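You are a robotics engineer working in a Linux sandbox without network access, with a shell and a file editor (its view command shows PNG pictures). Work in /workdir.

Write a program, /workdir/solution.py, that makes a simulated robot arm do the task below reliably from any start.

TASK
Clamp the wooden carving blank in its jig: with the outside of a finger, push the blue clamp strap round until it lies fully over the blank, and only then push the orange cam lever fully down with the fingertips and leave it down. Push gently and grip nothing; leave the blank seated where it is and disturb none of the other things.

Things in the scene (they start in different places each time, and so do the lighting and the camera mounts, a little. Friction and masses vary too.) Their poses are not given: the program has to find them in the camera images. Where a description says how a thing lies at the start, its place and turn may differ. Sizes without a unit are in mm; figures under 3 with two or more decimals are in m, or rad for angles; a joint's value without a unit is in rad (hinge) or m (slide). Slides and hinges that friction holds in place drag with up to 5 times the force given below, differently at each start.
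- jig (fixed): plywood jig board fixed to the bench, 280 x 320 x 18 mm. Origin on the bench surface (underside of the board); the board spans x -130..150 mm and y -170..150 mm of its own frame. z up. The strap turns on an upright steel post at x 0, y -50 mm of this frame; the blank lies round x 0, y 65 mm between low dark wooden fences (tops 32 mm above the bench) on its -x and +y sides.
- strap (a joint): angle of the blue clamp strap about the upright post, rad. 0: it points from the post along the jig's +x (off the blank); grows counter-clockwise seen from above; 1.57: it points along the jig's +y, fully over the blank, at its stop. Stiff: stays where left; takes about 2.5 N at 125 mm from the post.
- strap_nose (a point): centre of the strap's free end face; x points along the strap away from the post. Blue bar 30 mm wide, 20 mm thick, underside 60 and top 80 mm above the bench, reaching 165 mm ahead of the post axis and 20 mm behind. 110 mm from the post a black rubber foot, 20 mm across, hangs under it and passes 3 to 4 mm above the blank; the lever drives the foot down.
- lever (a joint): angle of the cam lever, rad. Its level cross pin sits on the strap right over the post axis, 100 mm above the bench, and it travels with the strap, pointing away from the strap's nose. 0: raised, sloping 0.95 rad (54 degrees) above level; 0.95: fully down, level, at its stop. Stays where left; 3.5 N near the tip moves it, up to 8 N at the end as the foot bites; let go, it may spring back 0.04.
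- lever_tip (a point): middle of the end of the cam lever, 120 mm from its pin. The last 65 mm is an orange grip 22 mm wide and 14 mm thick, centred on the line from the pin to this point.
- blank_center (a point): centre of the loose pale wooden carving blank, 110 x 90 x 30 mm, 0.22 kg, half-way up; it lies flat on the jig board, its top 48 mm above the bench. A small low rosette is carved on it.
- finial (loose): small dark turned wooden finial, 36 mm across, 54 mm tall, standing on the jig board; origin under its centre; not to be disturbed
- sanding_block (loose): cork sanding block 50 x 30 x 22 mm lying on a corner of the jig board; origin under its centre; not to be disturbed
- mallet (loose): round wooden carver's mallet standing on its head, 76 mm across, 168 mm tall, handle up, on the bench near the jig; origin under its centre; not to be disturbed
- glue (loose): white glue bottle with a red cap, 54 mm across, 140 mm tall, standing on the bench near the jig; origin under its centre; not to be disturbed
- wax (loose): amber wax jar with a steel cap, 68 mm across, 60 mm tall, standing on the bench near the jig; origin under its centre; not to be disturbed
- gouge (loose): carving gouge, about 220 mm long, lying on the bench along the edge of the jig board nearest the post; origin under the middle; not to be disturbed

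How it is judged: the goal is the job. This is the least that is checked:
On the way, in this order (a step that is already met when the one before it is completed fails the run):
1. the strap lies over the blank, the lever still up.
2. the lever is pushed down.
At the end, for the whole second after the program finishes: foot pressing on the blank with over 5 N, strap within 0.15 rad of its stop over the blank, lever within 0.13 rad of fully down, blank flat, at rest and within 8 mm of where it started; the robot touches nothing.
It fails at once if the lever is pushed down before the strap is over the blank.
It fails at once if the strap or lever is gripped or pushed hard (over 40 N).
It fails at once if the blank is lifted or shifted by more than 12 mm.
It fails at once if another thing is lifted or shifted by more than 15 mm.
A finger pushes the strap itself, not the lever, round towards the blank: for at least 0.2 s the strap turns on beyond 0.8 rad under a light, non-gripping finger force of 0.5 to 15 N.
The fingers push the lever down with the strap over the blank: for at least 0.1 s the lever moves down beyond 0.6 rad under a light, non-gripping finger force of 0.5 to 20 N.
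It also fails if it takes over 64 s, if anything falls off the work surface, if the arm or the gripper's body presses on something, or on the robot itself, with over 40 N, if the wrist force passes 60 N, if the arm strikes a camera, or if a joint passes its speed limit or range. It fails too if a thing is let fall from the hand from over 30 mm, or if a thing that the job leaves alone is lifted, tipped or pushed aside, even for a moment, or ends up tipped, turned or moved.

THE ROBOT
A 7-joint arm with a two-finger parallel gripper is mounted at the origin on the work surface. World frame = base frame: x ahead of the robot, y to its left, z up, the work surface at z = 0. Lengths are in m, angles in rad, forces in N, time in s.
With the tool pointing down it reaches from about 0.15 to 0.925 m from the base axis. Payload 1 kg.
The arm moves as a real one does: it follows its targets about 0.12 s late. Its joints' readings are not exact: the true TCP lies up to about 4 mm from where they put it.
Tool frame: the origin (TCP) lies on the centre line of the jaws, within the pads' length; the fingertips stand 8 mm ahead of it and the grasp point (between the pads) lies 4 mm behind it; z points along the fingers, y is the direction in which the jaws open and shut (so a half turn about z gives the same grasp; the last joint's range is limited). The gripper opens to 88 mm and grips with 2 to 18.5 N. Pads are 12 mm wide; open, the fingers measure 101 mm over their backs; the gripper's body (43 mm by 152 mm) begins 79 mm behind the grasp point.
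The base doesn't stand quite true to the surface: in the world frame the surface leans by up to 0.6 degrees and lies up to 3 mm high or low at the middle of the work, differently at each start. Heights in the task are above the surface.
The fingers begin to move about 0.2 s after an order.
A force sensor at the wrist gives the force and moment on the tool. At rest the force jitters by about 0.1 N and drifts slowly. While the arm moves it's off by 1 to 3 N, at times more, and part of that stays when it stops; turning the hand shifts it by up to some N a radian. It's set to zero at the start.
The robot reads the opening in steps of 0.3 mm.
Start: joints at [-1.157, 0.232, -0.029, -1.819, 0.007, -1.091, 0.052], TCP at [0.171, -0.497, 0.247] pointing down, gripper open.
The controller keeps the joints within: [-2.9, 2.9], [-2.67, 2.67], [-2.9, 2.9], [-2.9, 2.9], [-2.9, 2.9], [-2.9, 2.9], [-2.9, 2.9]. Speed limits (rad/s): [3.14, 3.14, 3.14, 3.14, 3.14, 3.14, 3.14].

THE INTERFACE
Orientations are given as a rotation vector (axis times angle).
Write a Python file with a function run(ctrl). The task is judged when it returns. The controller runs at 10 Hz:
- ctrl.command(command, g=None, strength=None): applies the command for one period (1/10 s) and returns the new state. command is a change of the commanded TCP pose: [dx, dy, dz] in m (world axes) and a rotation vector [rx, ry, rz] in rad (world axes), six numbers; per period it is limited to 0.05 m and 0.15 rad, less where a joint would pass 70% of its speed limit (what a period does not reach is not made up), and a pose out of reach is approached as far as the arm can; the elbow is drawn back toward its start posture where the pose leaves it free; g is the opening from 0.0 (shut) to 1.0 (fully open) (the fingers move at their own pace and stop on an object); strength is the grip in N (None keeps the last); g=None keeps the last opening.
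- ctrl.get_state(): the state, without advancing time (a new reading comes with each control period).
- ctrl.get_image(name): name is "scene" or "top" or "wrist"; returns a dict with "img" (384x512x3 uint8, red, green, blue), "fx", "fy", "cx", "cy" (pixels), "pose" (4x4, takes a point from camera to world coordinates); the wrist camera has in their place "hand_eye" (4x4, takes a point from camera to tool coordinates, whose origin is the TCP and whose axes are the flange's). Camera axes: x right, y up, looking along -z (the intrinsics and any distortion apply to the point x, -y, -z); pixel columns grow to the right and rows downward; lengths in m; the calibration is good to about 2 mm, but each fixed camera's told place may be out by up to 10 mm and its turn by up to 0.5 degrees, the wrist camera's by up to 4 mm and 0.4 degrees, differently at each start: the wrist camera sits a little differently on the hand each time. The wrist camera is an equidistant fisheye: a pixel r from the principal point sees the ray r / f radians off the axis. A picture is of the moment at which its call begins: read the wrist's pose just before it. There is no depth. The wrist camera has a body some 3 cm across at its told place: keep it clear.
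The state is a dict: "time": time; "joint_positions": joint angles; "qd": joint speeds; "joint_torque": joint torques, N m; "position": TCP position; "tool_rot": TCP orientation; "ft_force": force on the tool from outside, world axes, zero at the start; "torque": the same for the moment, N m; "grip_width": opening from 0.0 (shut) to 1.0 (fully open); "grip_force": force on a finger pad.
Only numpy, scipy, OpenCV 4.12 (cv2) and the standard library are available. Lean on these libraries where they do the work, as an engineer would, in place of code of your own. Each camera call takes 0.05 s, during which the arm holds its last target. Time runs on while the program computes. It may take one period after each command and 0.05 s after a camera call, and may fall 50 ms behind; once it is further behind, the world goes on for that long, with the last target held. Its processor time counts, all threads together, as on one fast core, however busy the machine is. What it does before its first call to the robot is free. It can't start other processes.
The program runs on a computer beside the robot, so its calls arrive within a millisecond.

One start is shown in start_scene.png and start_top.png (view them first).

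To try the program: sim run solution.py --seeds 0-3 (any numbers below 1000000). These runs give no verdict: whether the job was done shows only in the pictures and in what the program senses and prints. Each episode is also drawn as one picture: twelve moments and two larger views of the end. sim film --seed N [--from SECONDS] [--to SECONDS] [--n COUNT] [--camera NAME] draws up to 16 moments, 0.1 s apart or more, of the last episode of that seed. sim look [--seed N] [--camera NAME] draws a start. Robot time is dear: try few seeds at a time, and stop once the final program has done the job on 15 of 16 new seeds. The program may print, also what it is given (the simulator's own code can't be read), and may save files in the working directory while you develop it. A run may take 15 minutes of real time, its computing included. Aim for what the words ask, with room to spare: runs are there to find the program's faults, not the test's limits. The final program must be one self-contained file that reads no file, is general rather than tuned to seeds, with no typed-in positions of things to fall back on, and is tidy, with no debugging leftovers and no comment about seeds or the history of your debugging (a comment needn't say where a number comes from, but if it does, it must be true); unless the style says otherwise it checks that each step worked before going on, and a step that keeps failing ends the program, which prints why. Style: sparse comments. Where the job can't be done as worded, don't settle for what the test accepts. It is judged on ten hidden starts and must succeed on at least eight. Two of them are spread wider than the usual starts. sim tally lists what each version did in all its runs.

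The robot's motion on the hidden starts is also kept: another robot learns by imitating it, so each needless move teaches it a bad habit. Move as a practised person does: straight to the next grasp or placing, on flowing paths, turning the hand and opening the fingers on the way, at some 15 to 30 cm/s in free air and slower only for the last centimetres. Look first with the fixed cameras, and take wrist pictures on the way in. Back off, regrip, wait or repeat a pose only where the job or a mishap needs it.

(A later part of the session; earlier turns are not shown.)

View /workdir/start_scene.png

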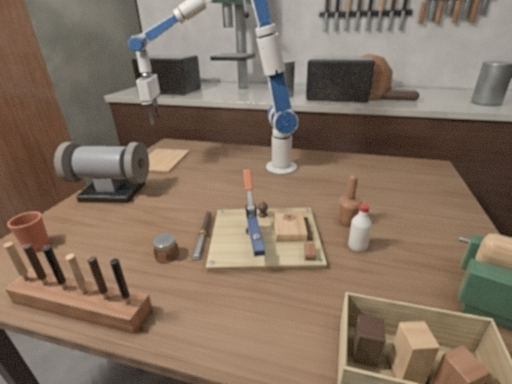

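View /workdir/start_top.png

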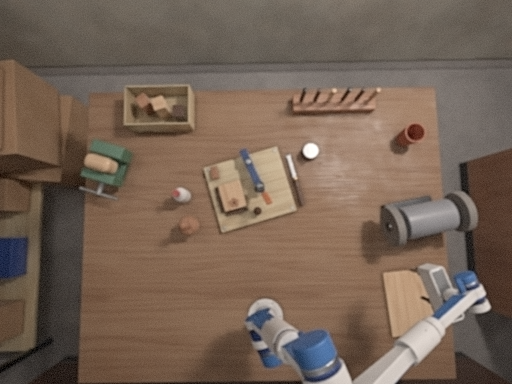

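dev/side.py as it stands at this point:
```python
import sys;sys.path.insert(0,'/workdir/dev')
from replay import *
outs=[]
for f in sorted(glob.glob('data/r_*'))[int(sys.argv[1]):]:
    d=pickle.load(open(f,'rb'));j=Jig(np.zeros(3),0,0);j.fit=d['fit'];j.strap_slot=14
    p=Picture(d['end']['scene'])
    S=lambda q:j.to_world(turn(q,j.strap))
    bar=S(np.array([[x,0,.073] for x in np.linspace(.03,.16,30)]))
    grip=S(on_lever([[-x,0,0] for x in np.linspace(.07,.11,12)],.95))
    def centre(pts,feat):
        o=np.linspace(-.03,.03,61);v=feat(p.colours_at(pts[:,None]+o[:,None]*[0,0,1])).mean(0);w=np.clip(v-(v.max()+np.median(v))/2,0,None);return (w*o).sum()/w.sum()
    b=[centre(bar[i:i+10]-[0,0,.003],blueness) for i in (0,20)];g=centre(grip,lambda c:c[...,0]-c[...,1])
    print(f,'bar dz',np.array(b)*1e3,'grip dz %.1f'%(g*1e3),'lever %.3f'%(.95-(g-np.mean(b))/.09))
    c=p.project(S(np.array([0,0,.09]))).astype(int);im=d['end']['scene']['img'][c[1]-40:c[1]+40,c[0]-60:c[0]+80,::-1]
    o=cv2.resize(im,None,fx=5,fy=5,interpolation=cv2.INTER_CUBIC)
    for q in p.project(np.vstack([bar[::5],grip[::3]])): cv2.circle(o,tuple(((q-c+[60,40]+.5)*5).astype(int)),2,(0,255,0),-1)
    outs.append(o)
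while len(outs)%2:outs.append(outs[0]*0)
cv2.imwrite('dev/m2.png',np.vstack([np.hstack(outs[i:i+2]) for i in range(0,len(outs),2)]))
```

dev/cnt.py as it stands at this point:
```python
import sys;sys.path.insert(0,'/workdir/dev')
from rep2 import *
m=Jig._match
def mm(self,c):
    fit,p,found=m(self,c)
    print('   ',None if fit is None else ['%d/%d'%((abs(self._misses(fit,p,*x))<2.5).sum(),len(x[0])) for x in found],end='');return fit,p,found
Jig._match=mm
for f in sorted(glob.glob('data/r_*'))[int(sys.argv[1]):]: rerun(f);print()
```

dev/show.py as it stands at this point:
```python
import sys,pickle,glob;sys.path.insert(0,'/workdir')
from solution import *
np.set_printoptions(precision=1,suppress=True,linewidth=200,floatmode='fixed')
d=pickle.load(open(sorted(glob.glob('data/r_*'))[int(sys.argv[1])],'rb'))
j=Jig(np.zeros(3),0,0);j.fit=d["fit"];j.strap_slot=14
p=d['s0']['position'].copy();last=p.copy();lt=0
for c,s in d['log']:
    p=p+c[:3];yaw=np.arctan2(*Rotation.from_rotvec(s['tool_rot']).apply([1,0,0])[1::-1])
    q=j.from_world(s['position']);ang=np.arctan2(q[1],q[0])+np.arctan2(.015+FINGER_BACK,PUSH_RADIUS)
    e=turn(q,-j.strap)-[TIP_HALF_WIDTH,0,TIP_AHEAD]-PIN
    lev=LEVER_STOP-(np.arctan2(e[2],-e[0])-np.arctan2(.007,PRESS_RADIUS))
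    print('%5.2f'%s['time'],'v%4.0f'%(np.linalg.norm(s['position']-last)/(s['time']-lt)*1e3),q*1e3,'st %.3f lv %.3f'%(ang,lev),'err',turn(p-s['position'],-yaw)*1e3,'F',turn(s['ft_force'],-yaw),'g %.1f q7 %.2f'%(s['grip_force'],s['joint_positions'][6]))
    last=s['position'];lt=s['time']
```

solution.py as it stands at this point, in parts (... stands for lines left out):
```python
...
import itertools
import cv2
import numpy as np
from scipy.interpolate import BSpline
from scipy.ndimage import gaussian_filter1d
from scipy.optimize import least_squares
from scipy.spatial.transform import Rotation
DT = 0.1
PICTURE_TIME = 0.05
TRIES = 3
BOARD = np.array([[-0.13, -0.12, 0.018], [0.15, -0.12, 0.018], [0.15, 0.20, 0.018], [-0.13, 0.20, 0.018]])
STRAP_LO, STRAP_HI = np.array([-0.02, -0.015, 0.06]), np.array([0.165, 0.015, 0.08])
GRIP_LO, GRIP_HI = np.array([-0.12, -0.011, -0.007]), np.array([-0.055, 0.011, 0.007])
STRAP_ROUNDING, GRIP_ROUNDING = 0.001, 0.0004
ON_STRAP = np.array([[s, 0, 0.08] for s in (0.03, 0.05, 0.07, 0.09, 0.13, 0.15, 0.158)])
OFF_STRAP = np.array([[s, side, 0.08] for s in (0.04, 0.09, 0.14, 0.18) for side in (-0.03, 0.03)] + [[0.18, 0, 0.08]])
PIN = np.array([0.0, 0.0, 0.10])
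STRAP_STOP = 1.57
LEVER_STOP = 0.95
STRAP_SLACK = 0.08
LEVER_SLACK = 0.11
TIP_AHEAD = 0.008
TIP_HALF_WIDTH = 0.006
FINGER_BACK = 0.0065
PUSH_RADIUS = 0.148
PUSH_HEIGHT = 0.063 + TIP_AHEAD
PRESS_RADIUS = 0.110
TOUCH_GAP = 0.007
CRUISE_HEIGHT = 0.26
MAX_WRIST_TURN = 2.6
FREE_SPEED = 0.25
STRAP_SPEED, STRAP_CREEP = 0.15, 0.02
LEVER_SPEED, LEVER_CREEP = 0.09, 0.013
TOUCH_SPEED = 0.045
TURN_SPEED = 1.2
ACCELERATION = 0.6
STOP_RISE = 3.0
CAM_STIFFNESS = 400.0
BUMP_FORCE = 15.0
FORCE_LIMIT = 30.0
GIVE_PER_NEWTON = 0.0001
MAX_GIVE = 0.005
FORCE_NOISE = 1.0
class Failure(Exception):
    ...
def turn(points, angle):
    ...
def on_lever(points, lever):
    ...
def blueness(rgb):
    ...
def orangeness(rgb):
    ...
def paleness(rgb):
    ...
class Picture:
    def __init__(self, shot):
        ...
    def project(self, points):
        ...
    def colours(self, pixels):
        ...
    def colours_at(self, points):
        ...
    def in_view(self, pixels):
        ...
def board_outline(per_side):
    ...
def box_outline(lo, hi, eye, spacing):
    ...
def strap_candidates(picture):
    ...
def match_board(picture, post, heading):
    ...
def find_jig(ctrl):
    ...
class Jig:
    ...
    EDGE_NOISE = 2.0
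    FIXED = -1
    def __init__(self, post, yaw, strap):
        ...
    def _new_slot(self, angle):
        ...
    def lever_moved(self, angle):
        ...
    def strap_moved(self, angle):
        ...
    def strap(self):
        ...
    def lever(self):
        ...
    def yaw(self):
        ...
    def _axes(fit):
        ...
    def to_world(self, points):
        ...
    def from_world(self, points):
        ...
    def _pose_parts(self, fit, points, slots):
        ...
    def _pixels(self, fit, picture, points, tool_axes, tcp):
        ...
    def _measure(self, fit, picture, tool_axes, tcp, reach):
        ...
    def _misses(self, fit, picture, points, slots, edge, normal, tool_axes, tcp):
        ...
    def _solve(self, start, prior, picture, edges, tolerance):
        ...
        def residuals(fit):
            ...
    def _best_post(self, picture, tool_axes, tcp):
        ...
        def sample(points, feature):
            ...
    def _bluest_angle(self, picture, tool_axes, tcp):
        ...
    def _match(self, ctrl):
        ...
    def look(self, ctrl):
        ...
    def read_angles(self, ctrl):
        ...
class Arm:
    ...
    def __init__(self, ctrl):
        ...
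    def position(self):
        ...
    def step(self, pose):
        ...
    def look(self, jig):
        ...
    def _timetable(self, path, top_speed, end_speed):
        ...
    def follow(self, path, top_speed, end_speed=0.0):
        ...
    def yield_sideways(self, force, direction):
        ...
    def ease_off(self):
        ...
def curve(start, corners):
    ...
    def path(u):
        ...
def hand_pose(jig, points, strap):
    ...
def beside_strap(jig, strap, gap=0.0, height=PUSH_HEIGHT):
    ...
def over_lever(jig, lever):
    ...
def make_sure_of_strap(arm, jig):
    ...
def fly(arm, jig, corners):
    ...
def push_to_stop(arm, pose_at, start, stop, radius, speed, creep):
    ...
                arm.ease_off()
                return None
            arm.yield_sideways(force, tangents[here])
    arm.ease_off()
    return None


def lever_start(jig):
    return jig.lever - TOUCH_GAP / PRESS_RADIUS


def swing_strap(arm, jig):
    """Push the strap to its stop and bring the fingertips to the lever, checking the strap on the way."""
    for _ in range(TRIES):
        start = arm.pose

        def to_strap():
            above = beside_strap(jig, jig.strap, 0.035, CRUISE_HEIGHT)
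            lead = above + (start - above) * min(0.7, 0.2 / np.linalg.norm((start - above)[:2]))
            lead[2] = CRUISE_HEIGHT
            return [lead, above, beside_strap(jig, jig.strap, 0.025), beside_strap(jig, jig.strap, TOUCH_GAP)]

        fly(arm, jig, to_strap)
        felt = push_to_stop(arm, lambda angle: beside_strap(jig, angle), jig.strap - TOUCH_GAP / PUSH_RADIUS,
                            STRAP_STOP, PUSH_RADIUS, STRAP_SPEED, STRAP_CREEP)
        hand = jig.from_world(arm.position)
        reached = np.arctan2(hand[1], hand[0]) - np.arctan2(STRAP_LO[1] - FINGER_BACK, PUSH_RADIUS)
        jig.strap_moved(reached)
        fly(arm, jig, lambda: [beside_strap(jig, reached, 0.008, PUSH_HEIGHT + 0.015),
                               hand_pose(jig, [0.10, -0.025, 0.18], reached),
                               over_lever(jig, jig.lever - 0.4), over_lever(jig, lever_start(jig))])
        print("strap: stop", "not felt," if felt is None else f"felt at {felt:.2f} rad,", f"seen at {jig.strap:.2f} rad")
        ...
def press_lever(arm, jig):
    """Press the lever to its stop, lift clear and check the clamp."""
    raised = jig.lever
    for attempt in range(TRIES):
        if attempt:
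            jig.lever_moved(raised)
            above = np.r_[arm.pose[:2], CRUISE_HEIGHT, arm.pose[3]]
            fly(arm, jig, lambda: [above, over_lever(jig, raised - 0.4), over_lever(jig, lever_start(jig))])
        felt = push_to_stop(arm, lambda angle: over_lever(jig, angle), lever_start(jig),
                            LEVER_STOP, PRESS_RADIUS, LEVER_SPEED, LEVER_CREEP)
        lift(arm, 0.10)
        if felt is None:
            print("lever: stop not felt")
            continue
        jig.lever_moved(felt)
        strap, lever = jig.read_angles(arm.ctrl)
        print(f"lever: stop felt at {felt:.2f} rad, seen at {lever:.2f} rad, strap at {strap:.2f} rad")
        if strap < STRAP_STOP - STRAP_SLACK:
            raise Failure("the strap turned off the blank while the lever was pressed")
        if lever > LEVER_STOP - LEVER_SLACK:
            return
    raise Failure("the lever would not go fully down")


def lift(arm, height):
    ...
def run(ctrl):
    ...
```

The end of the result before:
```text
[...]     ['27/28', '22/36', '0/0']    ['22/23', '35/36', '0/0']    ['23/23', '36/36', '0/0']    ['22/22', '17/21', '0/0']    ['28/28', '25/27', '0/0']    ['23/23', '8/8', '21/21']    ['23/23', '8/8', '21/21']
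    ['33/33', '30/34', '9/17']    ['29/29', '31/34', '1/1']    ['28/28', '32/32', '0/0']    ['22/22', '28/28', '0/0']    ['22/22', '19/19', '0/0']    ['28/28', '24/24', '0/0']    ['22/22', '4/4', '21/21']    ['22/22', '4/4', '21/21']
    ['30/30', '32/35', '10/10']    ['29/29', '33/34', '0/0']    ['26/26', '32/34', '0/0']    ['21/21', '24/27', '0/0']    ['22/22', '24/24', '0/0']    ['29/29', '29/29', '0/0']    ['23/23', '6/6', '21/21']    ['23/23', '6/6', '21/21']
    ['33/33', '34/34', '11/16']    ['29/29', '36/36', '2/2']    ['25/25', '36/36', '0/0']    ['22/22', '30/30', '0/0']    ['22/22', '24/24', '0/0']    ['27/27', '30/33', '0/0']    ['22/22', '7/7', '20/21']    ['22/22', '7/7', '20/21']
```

```bash
cd /workdir; python3 - <<'E'
s=open('solution.py').read()
def rep(a,b):
    global s
    assert s.count(a)==1,(a,s.count(a))
    s=s.replace(a,b)
rep('''def lever_start(jig):
    return jig.lever - TOUCH_GAP / PRESS_RADIUS
''','''def lever_start(jig):
    return np.clip(jig.lever, 0.0, 0.25) - TOUCH_GAP / PRESS_RADIUS


def to_lever(jig):
    return [over_lever(jig, lever_start(jig) - 0.34), over_lever(jig, lever_start(jig))]
''')
rep('''reached),
                               over_lever(jig, jig.lever - 0.4), over_lever(jig, lever_start(jig))])''','''reached), *to_lever(jig)])''')
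rep("[above, over_lever(jig, raised - 0.4), over_lever(jig, lever_start(jig))]","[above, *to_lever(jig)]")
open('solution.py','w').write(s)
E
cat solution.py dev/wrap_tail.py > dev/w.py; cp dev/w.py dev/fault.py; cat >> dev/fault.py <<'E'
_push=push_to_stop;_n=[0]
def push_to_stop(arm,pose_at,start,stop,*a):
    _n[0]+=1
    return _push(arm,pose_at,start,stop-(0.5 if _n[0] in (1,3) else 0),*a)
E
mkdir -p old; mv data/r_* old/
sim run dev/w.py --seeds 21,25,95; sim run dev/fault.py --seeds 29; python3 dev/side.py 0; python3 dev/cnt.py 0 2>&1 | head -3
```

```text
seed 21: ran (12.0 s, 0.1 s of it while the program computed)
  peaks (forces smoothed over 0.04 s; joint_speed as a share of its limit): {'wrist_N': 15.83, 'joint_speed': 0.23}
  printed:
    strap: stop felt at 1.58 rad, seen at 1.57 rad
    lever: stop felt at 0.94 rad, seen at 0.95 rad, strap at 1.57 rad
    blank clamped
    /workdir/data/r_2168744.pkl [ 0.5413 -0.0482  0.0017 -0.0017  0.0012 -0.738  -0.0016  0.0014  0.0004  0.0018 -0.002  -0.0048  0.      0.3336  1.5736  0.9404]
seed 25: ran (11.57 s, 0.12 s of it while the program computed)
  peaks (forces smoothed over 0.04 s; joint_speed as a share of its limit): {'wrist_N': 16.08, 'joint_speed': 0.28}
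  printed:
    strap: stop felt at 1.55 rad, seen at 1.56 rad
    lever: stop felt at 0.94 rad, seen at 0.94 rad, strap at 1.57 rad
    blank clamped
    /workdir/data/r_2168744.pkl [ 0.4885 -0.2213  0.0005  0.0019  0.0014  0.0763  0.0009  0.0032  0.0001 -0.0026 -0.0009 -0.0088 -0.0025  0.443   1.5643  0.9364]
seed 95: ran (12.18 s, 0.08 s of it while the program computed)
  peaks (forces smoothed over 0.04 s; joint_speed as a share of its limit): {'wrist_N': 14.05, 'joint_speed': 0.24}
  printed:
    strap: stop felt at 1.56 rad, seen at 1.57 rad
    lever: stop felt at 0.94 rad, seen at 0.94 rad, strap at 1.56 rad
    blank clamped
    /workdir/data/r_2168729.pkl [ 0.4947  0.1467 -0.0008  0.0006  0.0006 -0.176   0.0004  0.0036 -0.0002 -0.0028  0.     -0.0089  0.0736  0.3962  1.5733  0.9439]
seed 21 drawn, picture: /workdir/pics/film_12_21.png
seed 25 drawn, picture: /workdir/pics/film_12_25.png
seed 95 drawn, picture: /workdir/pics/film_12_95.png
3 run
seed 29: ran (20.57 s, 0.07 s of it while the program computed)
  peaks (forces smoothed over 0.04 s; joint_speed as a share of its limit): {'wrist_N': 15.13, 'joint_speed': 0.21}
  printed:
    strap: stop not felt, seen at 1.16 rad
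    strap: stop felt at 1.57 rad, seen at 1.57 rad
    lever: stop not felt
    lever: stop felt at 0.96 rad, seen at 0.98 rad, strap at 1.57 rad
    blank clamped
    /workdir/data/r_2169545.pkl [ 0.4416 -0.1366  0.0047 -0.0031 -0.0035 -0.139   0.0031  0.0008  0.0011 -0.0006 -0.0048 -0.0097  0.0972  0.0813  1.1601  1.5719  0.5223  0.9604]
seed 29 drawn, picture: /workdir/pics/film_13_29.png
1 run
data/r_2168729.pkl bar dz [-4.7986 -6.6848] grip dz -2.9 lever 0.918
data/r_2168744.pkl bar dz [4.3372 3.065 ] grip dz 4.3 lever 0.943
data/r_2169545.pkl bar dz [ 6.1902 22.7546] grip dz -17.7 lever 1.307
    ['33/34', '34/36', '4/4']    ['26/26', '35/36', '0/0']    ['24/24', '34/35', '0/0']    ['22/22', '24/24', '0/0']    ['28/28', '29/30', '0/0']    ['23/23', '6/6', '21/21']    ['23/23', '6/6', '21/21']
    ['32/32', '32/32', '21/24']    ['32/32', '29/33', '4/4']    ['28/28', '35/35', '0/0']    ['23/23', '34/34', '0/0']    ['21/21', '19/19', '0/0']    ['27/28', '27/27', '0/0']    ['22/22', '4/4', '21/21']    ['22/22', '4/4', '21/21']
    ['21/22', '34/34', '0/0']    ['21/21', '36/36', '0/0']    ['23/23', '36/36', '0/0']    None    None    None    None    None    None    None    ['20/20', '16/17', '0/0']    ['28/28', '25/29', '0/0']    ['24/24', '13/13', '22/22']    ['21/21', '5/5', '21/21']    ['21/21', '5/5', '21/21']
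```

View /workdir/pics/film_13_29.png

```bash
cd /workdir; cat solution.py; awk 'length>120{print FILENAME": "FNR}' solution.py; sim run dev/w.py --seeds 84; python3 dev/show.py -1 | sed -n '20,200p'
```

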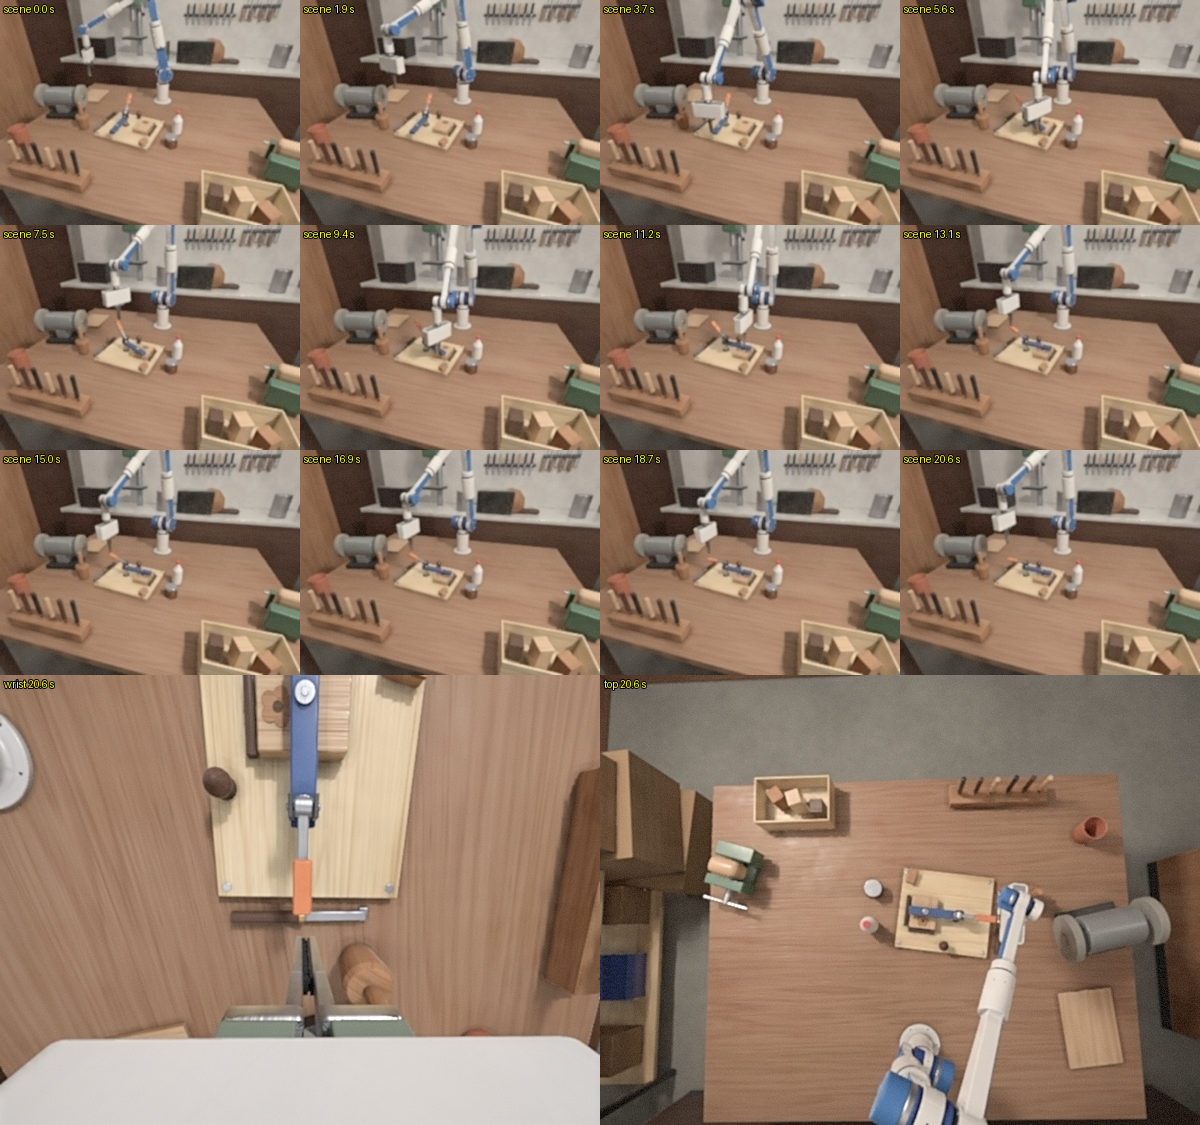

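```text
"""Swing the clamp strap over the blank with the back of a finger, then press the cam lever down.

The jig frame used here is the task's, moved to the foot of the post. The strap frame turns with the strap.
"""
import itertools

import cv2
import numpy as np
from scipy.interpolate import BSpline
from scipy.ndimage import gaussian_filter1d
from scipy.optimize import least_squares
from scipy.spatial.transform import Rotation

DT = 0.1
PICTURE_TIME = 0.05
TRIES = 3

BOARD = np.array([[-0.13, -0.12, 0.018], [0.15, -0.12, 0.018], [0.15, 0.20, 0.018], [-0.13, 0.20, 0.018]])
STRAP_LO, STRAP_HI = np.array([-0.02, -0.015, 0.06]), np.array([0.165, 0.015, 0.08])
GRIP_LO, GRIP_HI = np.array([-0.12, -0.011, -0.007]), np.array([-0.055, 0.011, 0.007])
STRAP_ROUNDING, GRIP_ROUNDING = 0.001, 0.0004
ON_STRAP = np.array([[s, 0, 0.08] for s in (0.03, 0.05, 0.07, 0.09, 0.13, 0.15, 0.158)])
OFF_STRAP = np.array([[s, side, 0.08] for s in (0.04, 0.09, 0.14, 0.18) for side in (-0.03, 0.03)] + [[0.18, 0, 0.08]])
PIN = np.array([0.0, 0.0, 0.10])
STRAP_STOP = 1.57
LEVER_STOP = 0.95
STRAP_SLACK = 0.08
LEVER_SLACK = 0.11

TIP_AHEAD = 0.008
TIP_HALF_WIDTH = 0.006
FINGER_BACK = 0.0065
PUSH_RADIUS = 0.148
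PUSH_HEIGHT = 0.063 + TIP_AHEAD
PRESS_RADIUS = 0.110
TOUCH_GAP = 0.007
CRUISE_HEIGHT = 0.26
MAX_WRIST_TURN = 2.6

FREE_SPEED = 0.25
STRAP_SPEED, STRAP_CREEP = 0.15, 0.02
LEVER_SPEED, LEVER_CREEP = 0.09, 0.013
TOUCH_SPEED = 0.045
TURN_SPEED = 1.2
ACCELERATION = 0.6

STOP_RISE = 3.0
CAM_STIFFNESS = 400.0
BUMP_FORCE = 15.0
FORCE_LIMIT = 30.0
GIVE_PER_NEWTON = 0.0001
MAX_GIVE = 0.005
FORCE_NOISE = 1.0


class Failure(Exception):
    pass


def turn(points, angle):
    """Turn points about z; angle may be one per point."""
    x, y, z = np.moveaxis(np.asarray(points, float), -1, 0)
    c, s = np.cos(angle), np.sin(angle)
    return np.stack(np.broadcast_arrays(c * x - s * y, s * x + c * y, z), axis=-1)


def on_lever(points, lever):
    """Strap-frame places of points given about the pin for the level lever."""
    slope = LEVER_STOP - np.asarray(lever, float)
    return Rotation.from_rotvec(slope[..., None] * [0, 1, 0]).apply(points) + PIN


def blueness(rgb):
    return (rgb[..., 2] - rgb[..., 0]) / (rgb[..., 2] + rgb[..., 0] + 16)


def orangeness(rgb):
    return 2 * (rgb[..., 0] - rgb[..., 1]) / (rgb[..., 0] + rgb[..., 1] + 16)


def paleness(rgb):
    return np.log(rgb[..., 1] + 10)


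class Picture:
    def __init__(self, shot):
        self.rgb = cv2.GaussianBlur(shot["img"].astype(np.float32), (0, 0), 0.7)
        self.focal = np.array([shot["fx"], shot["fy"]])
        self.centre = np.array([shot["cx"], shot["cy"]])
        self.fisheye = "hand_eye" in shot
        mount = np.asarray(shot["hand_eye" if self.fisheye else "pose"])
        self.axes, self.eye = mount[:3, :3] * [1, -1, -1], mount[:3, 3]

    def project(self, points):
        """Pixels of points in the frame the camera is mounted in: the world's or the tool's."""
        p = (points - self.eye) @ self.axes
        if not self.fisheye:
            return p[..., :2] / p[..., 2:] * self.focal + self.centre
        r = np.linalg.norm(p[..., :2], axis=-1, keepdims=True) + 1e-12
        return p[..., :2] / r * np.arctan2(r, p[..., 2:]) * self.focal + self.centre

    def colours(self, pixels):
        pixels = pixels.astype(np.float32)
        return cv2.remap(self.rgb, pixels, None, cv2.INTER_LINEAR, borderMode=cv2.BORDER_REPLICATE)

    def colours_at(self, points):
        return self.colours(self.project(points))

    def in_view(self, pixels):
        """Which pixels of a wrist picture are inside it and clear of the shut fingers."""
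        inside = np.all((pixels > 6) & (pixels < np.array(self.rgb.shape[1::-1]) - 6), axis=-1)
        across, down = np.moveaxis(pixels - self.project(np.array([TIP_HALF_WIDTH, 0, TIP_AHEAD])), -1, 0)
        return inside & (down < 62) & ((down < -15) | (np.abs(across) > 38))


def board_outline(per_side):
    """Points round the board's top face, and the outward normals there."""
    sides = np.roll(BOARD, -1, axis=0) - BOARD
    points = BOARD[:, None] + np.linspace(0.06, 0.94, per_side)[:, None] * sides[:, None]
    normals = np.cross(sides, [0, 0, 1]) / np.linalg.norm(sides, axis=1, keepdims=True)
    return points.reshape(-1, 3), np.repeat(normals, per_side, axis=0)


def box_outline(lo, hi, eye, spacing):
    """Points on a box's silhouette seen from eye, with the edges' directions and outward diagonals."""
    points, along, outward = [], [], []
    middle, half = (lo + hi) / 2, (hi - lo) / 2
    for axis, signs in itertools.product(range(3), itertools.product((-1, 1), repeat=2)):
        corner = np.insert(signs, axis, 0)
        if np.sum(corner * (eye - middle) > half) != 1:
            continue
        count = max(3, int(2 * half[axis] / spacing))
        for t in np.linspace(-1, 1, count + 2)[1:-1]:
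            points.append(middle + half * (corner + t * np.eye(3)[axis]))
            along.append(np.eye(3)[axis])
            outward.append(corner)
    return np.array([points, along, outward])


def strap_candidates(picture):
    """Likeliest (post, heading) pairs for a blue bar with an orange grip behind it."""
    x, y = np.mgrid[0:0.95:0.006, -0.8:0.8:0.006]
    grid = np.stack([x, y, np.zeros_like(x)], axis=-1)
    blue = blueness(picture.colours_at(grid + [0, 0, STRAP_HI[2]]))
    blue = np.where(np.hypot(x, y) > 0.2, blue - np.median(blue), 0).ravel()
    bluest = np.argsort(-blue)[:900]
    spots = grid.reshape(-1, 3)[bluest[blue[bluest] > 0.12]]
    if not len(spots):
        return []
    grip = on_lever([[-s, 0, 0] for s in (0.075, 0.09, 0.105)], 0.0)
    model = np.vstack([ON_STRAP, OFF_STRAP, grip])
    found = []
    for heading in np.arange(-np.pi, np.pi, 0.08):
        posts = spots - turn([0.07, 0, 0], heading)
        rgb = picture.colours_at(posts[:, None] + turn(model, heading))
        on, off, behind = np.split(rgb, [len(ON_STRAP), -len(grip)], axis=1)
        score = blueness(on).mean(1) - blueness(off).mean(1) + orangeness(behind).mean(1)
        found += zip(score, posts, itertools.repeat(heading))
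    scores, posts, headings = map(np.array, zip(*found))
    best = []
    while len(best) < 4 and np.isfinite(scores.max()):
        i = scores.argmax()
        best.append((posts[i], headings[i]))
        alike = (np.linalg.norm(posts - posts[i], axis=1) < 0.08) & (np.cos(headings - headings[i]) > 0.5)
        scores[alike] = -np.inf
    return best


def match_board(picture, post, heading):
    """Contrast, post and yaw of the best board outline round a strap."""
    points, normals = board_outline(10)
    steps = np.arange(-0.012, 0.013, 0.004)
    posts = post + [[dx, dy, 0] for dx in steps for dy in steps]
    best = []
    for yaw in heading - np.arange(-0.3, 1.3, 0.03):
        inner, outer = (paleness(picture.colours_at(posts[:, None] + turn(points + d * normals, yaw)))
                        for d in (-0.006, 0.006))
        contrast = np.clip(inner - outer, -0.2, 0.2).mean(1)
        best.append((contrast.max(), posts[contrast.argmax()], yaw))
    return max(best, key=lambda match: match[0])


def find_jig(ctrl):
    for camera in ("top", "scene", "top"):
        picture = Picture(ctrl.get_image(camera))
        for post, heading in strap_candidates(picture):
            contrast, post, yaw = match_board(picture, post, heading)
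            if contrast > 0.12:
                return Jig(post, yaw, heading - yaw)
    raise Failure("the jig was not found by the fixed cameras")


class Jig:
    """Pose of jig, strap and lever, fitted to the edges in all wrist pictures so far.

    The fit holds the post (3), the jig's rotation (3), the camera's shift (3) and turn (3) on the hand,
    and then a slot for each angle at which the strap or the lever has rested.
    """

    EDGE_NOISE = 2.0
    FIXED = -1

    def __init__(self, post, yaw, strap):
        self.fit = self.prior = np.r_[post, 0, 0, yaw, np.zeros(6)]
        self.spread = np.r_[0.02, 0.02, 0.004, 0.006, 0.006, 0.1, [0.002] * 3, [0.004] * 3]
        self.edges = []
        self.lever_moved(0.0)
        self.strap_moved(strap)

    def _new_slot(self, angle):
        self.fit, self.prior, self.spread = np.r_[self.fit, angle], np.r_[self.prior, angle], np.r_[self.spread, 0.3]
        return len(self.fit) - 1

    def lever_moved(self, angle):
        self.lever_slot = self._new_slot(angle)

    def strap_moved(self, angle):
        self.strap_slot = self._new_slot(angle)
        self.strap_seen = False

    @property
    def strap(self):
        return self.fit[self.strap_slot]

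    @property
    def lever(self):
        return self.fit[self.lever_slot]

    @property
    def yaw(self):
        return self.fit[5]

    @staticmethod
    def _axes(fit):
        return Rotation.from_euler("xyz", fit[3:6]).as_matrix()

    def to_world(self, points):
        return points @ self._axes(self.fit).T + self.fit[:3]

    def from_world(self, points):
        return (points - self.fit[:3]) @ self._axes(self.fit)

    def _pose_parts(self, fit, points, slots):
        strap, lever = slots.T
        points = np.where(lever[:, None] == self.FIXED, points, on_lever(points, fit[lever]))
        return turn(points, np.where(strap == self.FIXED, 0, fit[strap]))

    def _pixels(self, fit, picture, points, tool_axes, tcp):
        world = points @ self._axes(fit).T + fit[:3]
        in_tool = np.einsum("...i,...ij->...j", world - tcp, tool_axes)
        askew = Rotation.from_rotvec(fit[9:12]).as_matrix()
        return picture.project((in_tool - picture.eye - fit[6:9]) @ askew + picture.eye)

    def _measure(self, fit, picture, tool_axes, tcp, reach):
        """Edges of board, strap and grip, sought up to reach pixels across their predicted outlines."""
        eye = turn(self.from_world(tcp + tool_axes @ picture.eye), -fit[self.strap_slot])
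        level = Rotation.from_rotvec([0, fit[self.lever_slot] - LEVER_STOP, 0])
        board, normals = board_outline(10)
        strap = box_outline(STRAP_LO + STRAP_ROUNDING, STRAP_HI - STRAP_ROUNDING, eye, 0.009)
        grip = box_outline(GRIP_LO + GRIP_ROUNDING, GRIP_HI - GRIP_ROUNDING, level.apply(eye - PIN), 0.007)
        # An edge is placed where the shade drops fastest, and counts only if the tint drops there too.
        outlines = [
            ([board, np.cross(normals, [0, 0, 1]), normals], [self.FIXED, self.FIXED], paleness, paleness),
            (strap[:, strap[0, :, 0] > 0.03], [self.strap_slot, self.FIXED],
             lambda rgb: -rgb[..., 0] / 150, blueness),
            (grip[:, grip[0, :, 0] < -0.06], [self.strap_slot, self.lever_slot],
             lambda rgb: (rgb[..., 0] - rgb[..., 1]) / 100, orangeness),
        ]
        offsets = np.arange(-reach, reach + 0.1, 0.5)
        found = []
        for (points, along, outward), slots, shade, tint in outlines:
            slots = np.tile(slots, (len(points), 1))
            at, ahead, out = (self._pixels(fit, picture, self._pose_parts(fit, p, slots), tool_axes, tcp)
                              for p in (points, points + 0.001 * along, points + 0.001 * outward))
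            normal = (ahead - at)[:, ::-1] * [1, -1]
            normal *= (np.sign(np.sum(normal * (out - at), axis=1)) / np.linalg.norm(normal, axis=1))[:, None]
            inner, rgb, outer = (picture.colours(at[:, None] + (offsets[:, None] + d) * normal[:, None])
                                 for d in (-3, 0, 3))
            drop = -2 * gaussian_filter1d(shade(rgb), 1.5, axis=1, order=1, mode="nearest")
            drop *= tint(inner) - tint(outer) > 0.08
            edge = at + offsets[drop.argmax(1), None] * normal
            good = (drop.max(1) > 0.025) & picture.in_view(at) & picture.in_view(edge)
            columns = points, slots, edge, normal, np.tile(tool_axes, (len(at), 1, 1)), np.tile(tcp, (len(at), 1))
            found.append([column[good] for column in columns])
        return found

    def _misses(self, fit, picture, points, slots, edge, normal, tool_axes, tcp):
        pixels = self._pixels(fit, picture, self._pose_parts(fit, points, slots), tool_axes, tcp)
        return np.sum((pixels - edge) * normal, axis=1)

    def _solve(self, start, prior, picture, edges, tolerance):
        data = [np.concatenate(column) for column in zip(*edges)]

        def residuals(fit):
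            miss = self._misses(fit, picture, *data) / tolerance
            robust = np.sign(miss) * np.sqrt(np.log1p(miss ** 2)) * tolerance / self.EDGE_NOISE
            return np.r_[robust, (fit - prior) / self.spread]

        return least_squares(residuals, start, x_scale="jac", max_nfev=8, ftol=1e-3).x

    def _best_post(self, picture, tool_axes, tcp):
        """Search round the fixed camera's estimate for the place where board and strap fit best."""
        steps = np.arange(-0.032, 0.033, 0.004)
        shifts = np.array([[dx, dy, 0] for dx in steps for dy in steps])

        def sample(points, feature):
            pixels = self._pixels(self.fit, picture, points + shifts[:, None], tool_axes, tcp)
            return np.where(picture.in_view(pixels), feature(picture.colours(pixels)), np.nan)

        points, normals = board_outline(10)
        step = sample(points - 0.005 * normals, paleness) - sample(points + 0.005 * normals, paleness)
        board = np.nan_to_num(np.clip(step, -0.2, 0.2)).mean(1)
        on, off = (np.nan_to_num(sample(turn(p, self.strap), blueness)).mean(1) for p in (ON_STRAP, OFF_STRAP))
        return self.to_world(shifts[np.argmax(2 * board + on - off)])

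    def _bluest_angle(self, picture, tool_axes, tcp):
        angles = np.arange(-0.3, STRAP_STOP + 0.2, 0.02)
        face = [[s, side, STRAP_HI[2]] for s in (0.07, 0.09, 0.13, 0.15) for side in (-0.011, 0, 0.011)]
        pixels = self._pixels(self.fit, picture, turn(face, angles[:, None]), tool_axes, tcp)
        return angles[blueness(picture.colours(pixels)).mean(1).argmax()]

    def _match(self, ctrl):
        """Take a wrist picture and fit it alone. The fit is None unless board and clamp outlines agree with it."""
        state = ctrl.get_state()
        picture = Picture(ctrl.get_image("wrist"))
        hand = Rotation.from_rotvec(state["tool_rot"]).as_matrix(), np.array(state["position"])
        fit = self.fit.copy()
        if not self.edges:
            fit[:3] = self._best_post(picture, *hand)
        elif not self.strap_seen:
            fit[self.strap_slot] = self._bluest_angle(picture, *hand)
        for reach in (10, 4):
            found = self._measure(fit, picture, *hand, reach)
            fit = self._solve(fit, self.fit, picture, found, reach / 4)
        board, strap, grip = (np.abs(self._misses(fit, picture, *part)) < 2.5 for part in found)
        matched = all(agree.sum() >= max(10, 0.6 * len(agree)) for agree in (board, np.r_[strap, grip]))
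        return (fit if matched else None), picture, found

    def look(self, ctrl):
        fit, picture, found = self._match(ctrl)
        if fit is not None:
< truncated lines 342-463 >
...n enumerate(arm.follow(curve(arm.pose, corners), FREE_SPEED, TOUCH_SPEED)):
        if count > 3 and np.linalg.norm(arm.forces[-1]) > BUMP_FORCE:
            raise Failure("the hand ran into something")
        offset = arm.position - jig.to_world(turn([0.08, 0, STRAP_HI[2]], jig.strap))
        wait -= 1
        if time_left < 0.6 and not jig.strap_seen:
            make_sure_of_strap(arm, jig)
        elif wait <= 0 and time_left > 0.3 and offset[2] > 0.04 and np.linalg.norm(offset[:2]) < 0.17:
            arm.look(jig)
            wait = 3


def push_to_stop(arm, pose_at, start, stop, radius, speed, creep):
    """Push along the arc pose_at(angle). Returns the angle at which the stop was felt, or None."""
    angles = np.arange(start - 0.2, stop + 0.2, 0.002)
    arc = pose_at(angles)[:, :3]
    tangents = np.gradient(arc, axis=0)
    tangents /= np.linalg.norm(tangents, axis=1, keepdims=True)
    zero = np.mean(arm.forces[-3:], axis=0)
    nearly, beyond = stop - 0.005 / radius, stop + 0.018 / radius
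    touched = min(start + 2 * TOUCH_GAP / radius, nearly - 0.01)
    legs = [(start, touched, TOUCH_SPEED, TOUCH_SPEED), (touched, nearly, speed, creep), (nearly, beyond, creep, creep)]
    excesses = []
    for first, last, top_speed, end_speed in legs:
        for _ in arm.follow(lambda u: pose_at(first + u * (last - first)), top_speed, end_speed):
            here = np.linalg.norm(arc - arm.position, axis=1).argmin()
            force = arm.forces[-1] - zero
            # Taking off the cam's gentle rise leaves a figure that climbs only against a hard stop.
            excesses.append(-force @ tangents[here] - CAM_STIFFNESS * radius * angles[here])
            too_hard = np.linalg.norm(force) > FORCE_LIMIT
            if angles[here] > stop - 0.009 / radius and (too_hard or excesses[-1] > min(excesses[-5:]) + STOP_RISE):
                arm.ease_off()
                return angles[here]
            if too_hard:
                arm.ease_off()
                return None
            arm.yield_sideways(force, tangents[here])
    arm.ease_off()
    return None


def lever_start(jig):
    return np.clip(jig.lever, 0.0, 0.25) - TOUCH_GAP / PRESS_RADIUS


def to_lever(jig):
    return [over_lever(jig, lever_start(jig) - 0.34), over_lever(jig, lever_start(jig))]


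def swing_strap(arm, jig):
    """Push the strap to its stop and bring the fingertips to the lever, checking the strap on the way."""
    for _ in range(TRIES):
        start = arm.pose

        def to_strap():
            above = beside_strap(jig, jig.strap, 0.035, CRUISE_HEIGHT)
            lead = above + (start - above) * min(0.7, 0.2 / np.linalg.norm((start - above)[:2]))
            lead[2] = CRUISE_HEIGHT
            return [lead, above, beside_strap(jig, jig.strap, 0.025), beside_strap(jig, jig.strap, TOUCH_GAP)]

        fly(arm, jig, to_strap)
        felt = push_to_stop(arm, lambda angle: beside_strap(jig, angle), jig.strap - TOUCH_GAP / PUSH_RADIUS,
                            STRAP_STOP, PUSH_RADIUS, STRAP_SPEED, STRAP_CREEP)
        hand = jig.from_world(arm.position)
        reached = np.arctan2(hand[1], hand[0]) - np.arctan2(STRAP_LO[1] - FINGER_BACK, PUSH_RADIUS)
        jig.strap_moved(reached)
        fly(arm, jig, lambda: [beside_strap(jig, reached, 0.008, PUSH_HEIGHT + 0.015),
                               hand_pose(jig, [0.10, -0.025, 0.18], reached), *to_lever(jig)])
        print("strap: stop", "not felt," if felt is None else f"felt at {felt:.2f} rad,", f"seen at {jig.strap:.2f} rad")
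        if jig.strap > STRAP_STOP - STRAP_SLACK:
            return
    raise Failure("the strap would not go over the blank, so the lever was left up")


def press_lever(arm, jig):
    """Press the lever to its stop, lift clear and check the clamp."""
    raised = jig.lever
    for attempt in range(TRIES):
        if attempt:
            jig.lever_moved(raised)
            above = np.r_[arm.pose[:2], CRUISE_HEIGHT, arm.pose[3]]
            fly(arm, jig, lambda: [above, *to_lever(jig)])
        felt = push_to_stop(arm, lambda angle: over_lever(jig, angle), lever_start(jig),
                            LEVER_STOP, PRESS_RADIUS, LEVER_SPEED, LEVER_CREEP)
        lift(arm, 0.10)
        if felt is None:
            print("lever: stop not felt")
            continue
        jig.lever_moved(felt)
        strap, lever = jig.read_angles(arm.ctrl)
        print(f"lever: stop felt at {felt:.2f} rad, seen at {lever:.2f} rad, strap at {strap:.2f} rad")
        if strap < STRAP_STOP - STRAP_SLACK:
            raise Failure("the strap turned off the blank while the lever was pressed")
        if lever > LEVER_STOP - LEVER_SLACK:
            return
    raise Failure("the lever would not go fully down")


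def lift(arm, height):
    start = arm.pose
    for _ in arm.follow(lambda u: start + u[:, None] * [0, 0, height, 0], FREE_SPEED):
        pass


def run(ctrl):
    arm = Arm(ctrl)
    try:
        jig = find_jig(ctrl)
        swing_strap(arm, jig)
        press_lever(arm, jig)
        print("blank clamped")
    except Failure as failure:
        print(f"stopped: {failure}")
        arm.ease_off()
        if arm.pose[2] < 0.2:
            lift(arm, 0.22 - arm.pose[2])
solution.py: 531
seed 84: ran (12.42 s, 0.07 s of it while the program computed)
  peaks (forces smoothed over 0.04 s; joint_speed as a share of its limit): {'wrist_N': 12.82, 'joint_speed': 0.29}
  printed:
    strap: stop felt at 1.55 rad, seen at 1.57 rad
    lever: stop felt at 0.94 rad, seen at 0.94 rad, strap at 1.57 rad
    blank clamped
    /workdir/data/r_2170055.pkl [ 0.5116  0.072   0.0011  0.0021 -0.0017  0.6872  0.0012  0.0013  0.0003  0.0035  0.0003 -0.0093  0.1734  0.2543  1.5716  0.9357]
seed 84 drawn, picture: /workdir/pics/film_14_84.png
1 run
 2.12 v 247 [-221.3 -118.9  255.6] st -2.504 lv 0.144 err [15.2 24.1 -0.3] F [ 0.1 -1.4  0.4] g 0.0 q7 -0.17
 2.23 v 247 [-197.4 -112.8  256.1] st -2.478 lv 0.118 err [16.9 23.1 -0.3] F [ 0.8 -0.3 -1.2] g 0.0 q7 -0.18
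 2.33 v 247 [-173.4 -106.7  256.6] st -2.446 lv 0.091 err [18.5 22.0 -0.3] F [ 1.4 -0.2  0.4] g 0.0 q7 -0.19
 2.42 v 247 [-149.4 -100.5  257.0] st -2.405 lv 0.063 err [20.0 20.7 -0.4] F [ 1.4  0.3 -0.7] g 0.0 q7 -0.20
 2.52 v 247 [-125.5  -94.4  257.5] st -2.352 lv 0.034 err [21.4 19.4 -0.4] F [ 0.9 -1.0  0.6] g 0.0 q7 -0.21
 2.62 v 248 [-101.5  -88.3  258.0] st -2.281 lv 0.004 err [22.8 17.9 -0.5] F [ 1.7 -2.1  0.5] g 0.0 q7 -0.23
 2.73 v 248 [-77.5 -82.2 258.4] st -2.182 lv -0.027 err [24.0 16.3 -0.6] F [ 1.0 -0.7 -0.5] g 0.0 q7 -0.25
 2.83 v 248 [-53.5 -76.1 258.8] st -2.039 lv -0.059 err [25.0 14.7 -0.6] F [-0.7 -0.5  0.0] g 0.0 q7 -0.26
 2.98 v 208 [-23.2 -68.4 259.2] st -1.754 lv -0.100 err [32.3 18.0 -0.3] F [ 0.6 -0.9 -0.0] g 0.0 q7 -0.29
 3.08 v 293 [  5.0 -60.8 259.8] st -1.344 lv -0.143 err [30.5 14.9 -0.6] F [ 0.0 -1.0  0.8] g 0.0 q7 -0.31
 3.17 v 291 [ 32.9 -52.1 260.1] st -0.864 lv -0.192 err [28.9 10.9 -0.7] F [ 2.3 -1.1 -0.7] g 0.0 q7 -0.33
 3.33 v 217 [ 64.1 -43.0 259.6] st -0.446 lv -0.244 err [33.4  9.2 -4.7] F [-0.4 -1.7  0.2] g 0.0 q7 -0.37
 3.42 v 275 [ 90.5 -36.2 256.3] st -0.236 lv -0.280 err [27.7  6.5 -9.8] F [ 0.2 -1.9 -0.6] g 0.0 q7 -0.40
 3.52 v 251 [113.2 -28.8 248.2] st -0.105 lv -0.313 err [ 20.5   3.1 -14.0] F [ 1.3 -1.9 -0.8] g 0.0 q7 -0.42
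 3.67 v 182 [134.1 -21.2 232.3] st -0.013 lv -0.341 err [ 15.3   1.5 -25.9] F [ 1.6 -1.2  0.6] g 0.0 q7 -0.45
 3.77 v 242 [146.6 -17.4 212.0] st 0.026 lv -0.335 err [  7.5   1.9 -30.8] F [ 1.2 -1.9  0.4] g 0.0 q7 -0.46
 3.88 v 264 [153.5 -14.0 186.9] st 0.054 lv -0.308 err [  0.6   1.7 -31.6] F [ 1.9 -1.4 -0.6] g 0.0 q7 -0.46
 4.03 v 218 [154.9 -11.4 154.3] st 0.071 lv -0.195 err [ -1.7   2.6 -35.0] F [ 0.7 -0.8  1.0] g 0.0 q7 -0.46
 4.12 v 264 [154.6  -9.3 128.0] st 0.084 lv 0.101 err [ -2.2   3.9 -29.9] F [ 0.8 -1.1 -1.1] g 0.0 q7 -0.45
 4.22 v 245 [152.3  -5.8 103.8] st 0.106 lv 1.354 err [ -1.0   4.3 -21.3] F [ 0.5 -2.0 -1.3] g 0.0 q7 -0.45
 4.33 v 172 [150.9  -1.7  87.1] st 0.133 lv 2.228 err [ -0.8   5.5 -13.8] F [ 1.4 -2.2 -0.2] g 0.0 q7 -0.44
 4.42 v 115 [149.4   3.2  76.8] st 0.166 lv 2.491 err [-0.5  5.9 -6.1] F [ 1.0 -1.2 -0.7] g 0.0 q7 -0.44
 4.53 v  67 [147.9   8.1  72.5] st 0.199 lv 2.641 err [ 0.0  5.4 -1.8] F [ 0.5 -1.5 -0.1] g 0.0 q7 -0.44
 4.62 v  52 [146.8  12.8  70.6] st 0.231 lv 2.761 err [0.4 5.3 0.1] F [ 1.1 -0.9  0.4] g 0.0 q7 -0.45
 4.72 v  17 [146.5  14.4  70.8] st 0.242 lv 2.804 err [ 0.9  8.3 -0.1] F [ 2.8 -7.1 -3.8] g 2.6 q7 -0.46
 4.83 v  39 [145.8  18.3  71.2] st 0.269 lv 2.903 err [ 1.6 11.7 -0.7] F [ 3.1 -6.3 -3.8] g 2.6 q7 -0.48
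 4.92 v  69 [144.8  25.1  71.2] st 0.316 lv 3.060 err [ 2.3 17.9 -1.0] F [ 4.0 -7.0 -3.2] g 2.7 q7 -0.52
 5.03 v 110 [142.5  35.8  71.3] st 0.390 lv 3.264 err [ 2.8 21.7 -1.3] F [ 3.4 -7.0 -2.1] g 2.7 q7 -0.58
 5.12 v 144 [138.3  49.6  71.2] st 0.489 lv 3.454 err [ 3.1 22.0 -1.4] F [ 1.9 -6.0 -1.5] g 2.7 q7 -0.64
 5.22 v 149 [132.6  63.3  71.2] st 0.590 lv 3.584 err [ 3.2 21.8 -1.5] F [ 1.1 -7.5 -1.8] g 2.7 q7 -0.71
 5.33 v 149 [125.5  76.4  71.3] st 0.691 lv 3.674 err [ 3.4 21.6 -1.6] F [ 2.8 -7.2 -1.6] g 2.6 q7 -0.79
 5.42 v 149 [117.1  88.8  71.3] st 0.793 lv 3.737 err [ 3.7 21.4 -1.7] F [ 1.1 -6.9 -2.0] g 2.6 q7 -0.87
 5.53 v 148 [107.7 100.1  71.3] st 0.893 lv 3.783 err [ 3.9 21.3 -1.7] F [-0.0 -6.6 -1.3] g 2.6 q7 -0.95
 5.62 v 148 [ 97.1 110.4  71.3] st 0.994 lv 3.817 err [ 4.0 21.2 -1.8] F [-0.3 -6.7 -1.3] g 2.6 q7 -1.03
 5.72 v 148 [ 85.6 119.7  71.3] st 1.094 lv 3.843 err [ 4.1 21.0 -1.8] F [-0.5 -7.0 -1.9] g 2.6 q7 -1.11
 5.83 v 149 [ 73.1 127.8  71.3] st 1.196 lv 3.863 err [ 4.2 20.7 -1.9] F [-1.2 -6.0 -0.2] g 2.5 q7 -1.20
 5.92 v 147 [ 59.9 134.5  71.4] st 1.296 lv 3.877 err [ 4.3 20.5 -1.9] F [-2.4 -6.6 -0.8] g 2.5 q7 -1.29
 6.03 v 142 [ 46.7 139.7  71.4] st 1.392 lv 3.888 err [ 4.2 16.8 -1.9] F [-3.6 -6.1 -2.0] g 2.4 q7 -1.38
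 6.12 v 111 [ 36.1 142.9  71.4] st 1.468 lv 3.894 err [ 3.7 10.5 -1.9] F [-3.4 -5.6 -0.8] g 2.2 q7 -1.45
 6.22 v  57 [ 30.7 144.7  71.6] st 1.506 lv 3.899 err [ 2.8  6.8 -2.1] F [-3.9 -6.1 -2.0] g 2.2 q7 -1.50
 6.33 v  27 [ 28.0 145.3  71.6] st 1.524 lv 3.900 err [ 2.7  6.1 -2.2] F [-3.4 -6.3 -2.1] g 2.3 q7 -1.53
 6.42 v  18 [ 26.2 145.6  71.6] st 1.537 lv 3.900 err [ 2.6  6.1 -2.2] F [-3.6 -6.6 -1.3] g 2.3 q7 -1.55
 6.53 v  18 [ 24.5 146.0  71.6] st 1.549 lv 3.901 err [ 2.6  6.2 -2.2] F [-3.6 -5.9 -1.2] g 2.3 q7 -1.57
 6.62 v  19 [ 22.6 146.3  71.6] st 1.562 lv 3.901 err [ 2.6  6.3 -2.2] F [-3.6 -6.1 -0.6] g 2.3 q7 -1.59
 6.72 v   7 [ 22.0 146.4  71.7] st 1.566 lv 3.902 err [ 2.8  7.5 -2.4] F [-4.8 -9.6 -5.5] g 3.8 q7 -1.61
 6.83 v   3 [ 22.0 146.6  72.0] st 1.566 lv 3.905 err [-0.2  0.0 -0.3] F [ -3.7 -10.1  -6.6] g 4.0 q7 -1.63
 6.92 v  12 [ 22.0 147.0  73.2] st 1.566 lv 3.913 err [-0.7 -1.2  1.1] F [-0.4 -3.7 -1.6] g 0.9 q7 -1.64
 7.03 v  19 [ 21.9 146.8  75.0] st 1.567 lv 3.925 err [-2.0 -3.8  7.4] F [-0.2 -2.1 -1.1] g 0.2 q7 -1.64
 7.12 v  68 [ 23.0 144.9  81.5] st 1.557 lv 3.966 err [-4.6 -4.5 14.5] F [ 0.2 -1.3 -0.1] g 0.0 q7 -1.64
 7.22 v 140 [ 25.7 140.5  94.5] st 1.534 lv 4.055 err [-8.0 -2.4 19.9] F [ 0.0 -2.0 -0.2] g 0.0 q7 -1.65
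 7.33 v 189 [ 27.0 133.9 112.1] st 1.516 lv -2.096 err [-12.2  -0.4  24.1] F [-0.3 -1.1  0.0] g 0.0 q7 -1.67
 7.42 v 230 [ 26.9 123.8 132.7] st 1.501 lv -1.921 err [-16.2   1.5  23.3] F [-0.1 -0.8 -1.3] g 0.0 q7 -1.70
 7.58 v 204 [ 24.8 106.0 157.7] st 1.486 lv -1.667 err [-28.5   3.7  21.9] F [ 1.2 -2.1 -0.4] g 0.0 q7 -1.75
 7.67 v 284 [ 21.6  83.7 175.0] st 1.463 lv -1.417 err [-29.6   4.7  15.2] F [-0.5 -1.3  0.7] g 0.0 q7 -1.81
 7.78 v 285 [ 17.9  58.8 188.3] st 1.420 lv -1.138 err [-29.2   5.9   9.0] F [-1.0 -2.3 -0.2] g 0.0 q7 -1.87
 7.92 v 219 [ 11.6  28.4 199.2] st 1.328 lv -0.798 err [-33.6   5.9   4.0] F [ 1.0 -1.2  0.4] g 0.0 q7 -1.95
 8.03 v 267 [  7.4   2.4 203.7] st 0.453 lv -0.519 err [-29.7   5.0  -0.1] F [-0.3 -0.7 -0.1] g 0.0 q7 -2.00
 8.12 v 247 [  3.8 -22.0 205.0] st -1.255 lv -0.276 err [-22.4   3.1  -3.9] F [-0.6 -1.3  1.3] g 0.0 q7 -2.05
 8.22 v 183 [  1.5 -40.1 203.2] st -1.389 lv -0.106 err [-15.9   1.4  -5.7] F [-0.4 -1.4  0.4] g 0.0 q7 -2.09
 8.32 v 130 [  0.2 -52.5 199.6] st -1.422 lv 0.011 err [-9.7  0.3 -5.0] F [-0.1 -1.6  0.3] g 0.0 q7 -2.11
 8.43 v  84 [ -0.1 -60.1 195.9] st -1.427 lv 0.088 err [-5.7 -0.1 -4.3] F [ 0.1 -2.0  0.0] g 0.0 q7 -2.12
 8.53 v  56 [ -0.0 -64.7 192.6] st -1.427 lv 0.139 err [-4.6 -0.1 -4.1] F [-0.1 -1.5  0.3] g 0.0 q7 -2.13
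 8.62 v  46 [  0.0 -68.1 189.6] st -1.426 lv 0.180 err [-4.5  0.0 -4.3] F [ 1.6 -1.2  2.4] g 1.2 q7 -2.14
 8.72 v  50 [  0.1 -71.8 186.2] st -1.425 lv 0.226 err [-5.7  0.1 -6.2] F [ 1.2 -1.6  2.1] g 1.2 q7 -2.15
 8.82 v  71 [  0.1 -76.6 181.0] st -1.425 lv 0.290 err [-6.4  0.0 -8.0] F [ 1.3 -1.1  1.7] g 1.2 q7 -2.15
 8.93 v  88 [  0.1 -82.1 174.2] st -1.426 lv 0.370 err [-5.8  0.0 -8.6] F [ 2.3 -0.9  1.5] g 1.1 q7 -2.16
 9.03 v  91 [  0.1 -87.3 166.7] st -1.426 lv 0.452 err [-5.0  0.0 -8.9] F [ 2.6 -0.8  2.0] g 1.1 q7 -2.17
 9.12 v  90 [  0.1 -91.7 158.9] st -1.426 lv 0.534 err [-4.2  0.0 -9.3] F [ 2.0 -1.1  1.8] g 1.1 q7 -2.18
 9.22 v  88 [  0.3 -95.6 151.0] st -1.424 lv 0.613 err [-3.2  0.2 -9.9] F [ 2.9 -0.6  1.7] g 1.1 q7 -2.18
 9.32 v  88 [  0.5 -99.2 143.0] st -1.421 lv 0.692 err [ -1.9   0.5 -10.5] F [ 2.3 -1.5  2.0] g 1.0 q7 -2.19
 9.43 v  88 [   0.5 -101.5  134.5] st -1.422 lv 0.772 err [ -1.1   0.5 -10.5] F [ 2.2 -1.3  2.3] g 1.4 q7 -2.19
 9.53 v  79 [   0.4 -103.1  126.7] st -1.422 lv 0.843 err [ 0.0  0.5 -7.0] F [ 2.7 -1.8  3.9] g 2.0 q7 -2.19
 9.62 v  48 [   0.4 -103.7  121.9] st -1.423 lv 0.887 err [ 0.7  0.4 -3.5] F [ 3.3 -2.1  4.8] g 2.4 q7 -2.19
 9.72 v  20 [   0.4 -103.9  119.9] st -1.423 lv 0.906 err [ 1.0  0.4 -2.8] F [ 3.7 -1.9  5.2] g 2.5 q7 -2.20
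 9.82 v  13 [   0.4 -104.0  118.6] st -1.423 lv 0.917 err [ 1.3  0.3 -2.8] F [ 3.1 -2.0  5.4] g 2.7 q7 -2.20
 9.93 v  12 [   0.4 -104.1  117.5] st -1.423 lv 0.928 err [ 1.4  0.3 -2.9] F [ 2.9 -2.3  6.0] g 2.8 q7 -2.20
10.03 v  10 [   0.4 -104.2  116.5] st -1.422 lv 0.936 err [ 1.6  0.3 -3.3] F [ 3.5 -1.6 10.0] g 4.9 q7 -2.20
10.12 v   0 [   0.4 -104.2  116.5] st -1.422 lv 0.936 err [ 0.0 -0.0  0.0] F [ 3.9 -1.3 10.6] g 5.2 q7 -2.20
10.22 v   3 [   0.3 -104.3  116.7] st -1.423 lv 0.934 err [ 0.1 -0.1  2.9] F [ 1.8 -3.1  2.1] g 1.0 q7 -2.20
10.32 v  30 [  -2.2 -105.1  118.2] st -1.448 lv 0.922 err [ 0.9 -2.6 10.9] F [-0.4 -1.4 -0.3] g 0.0 q7 -2.20
10.43 v  83 [  -2.6 -105.2  126.5] st -1.451 lv 0.849 err [ 1.0 -3.0 18.2] F [ 0.2 -1.9 -0.5] g 0.0 q7 -2.20
10.53 v 159 [  -1.4 -105.2  142.4] st -1.440 lv 0.714 err [ 1.1 -1.9 24.2] F [ 0.1 -1.7 -1.3] g 0.0 q7 -2.20
10.62 v 206 [  -0.8 -105.4  162.9] st -1.434 lv 0.555 err [ 1.3 -1.3 25.5] F [-1.6 -1.1 -0.4] g 0.0 q7 -2.21
10.72 v 212 [  -0.3 -105.7  184.1] st -1.429 lv 0.415 err [ 1.6 -0.8 19.9] F [-1.0 -2.7  0.2] g 0.0 q7 -2.21
10.82 v 167 [  -0.0 -105.8  200.8] st -1.427 lv 0.321 err [ 1.8 -0.6 12.6] F [ 0.4 -1.5 -0.7] g 0.0 q7 -2.21
10.93 v 103 [   0.1 -105.5  211.1] st -1.426 lv 0.267 err [ 1.5 -0.5  5.4] F [ 0.7 -1.4  0.5] g 0.0 q7 -2.21
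```

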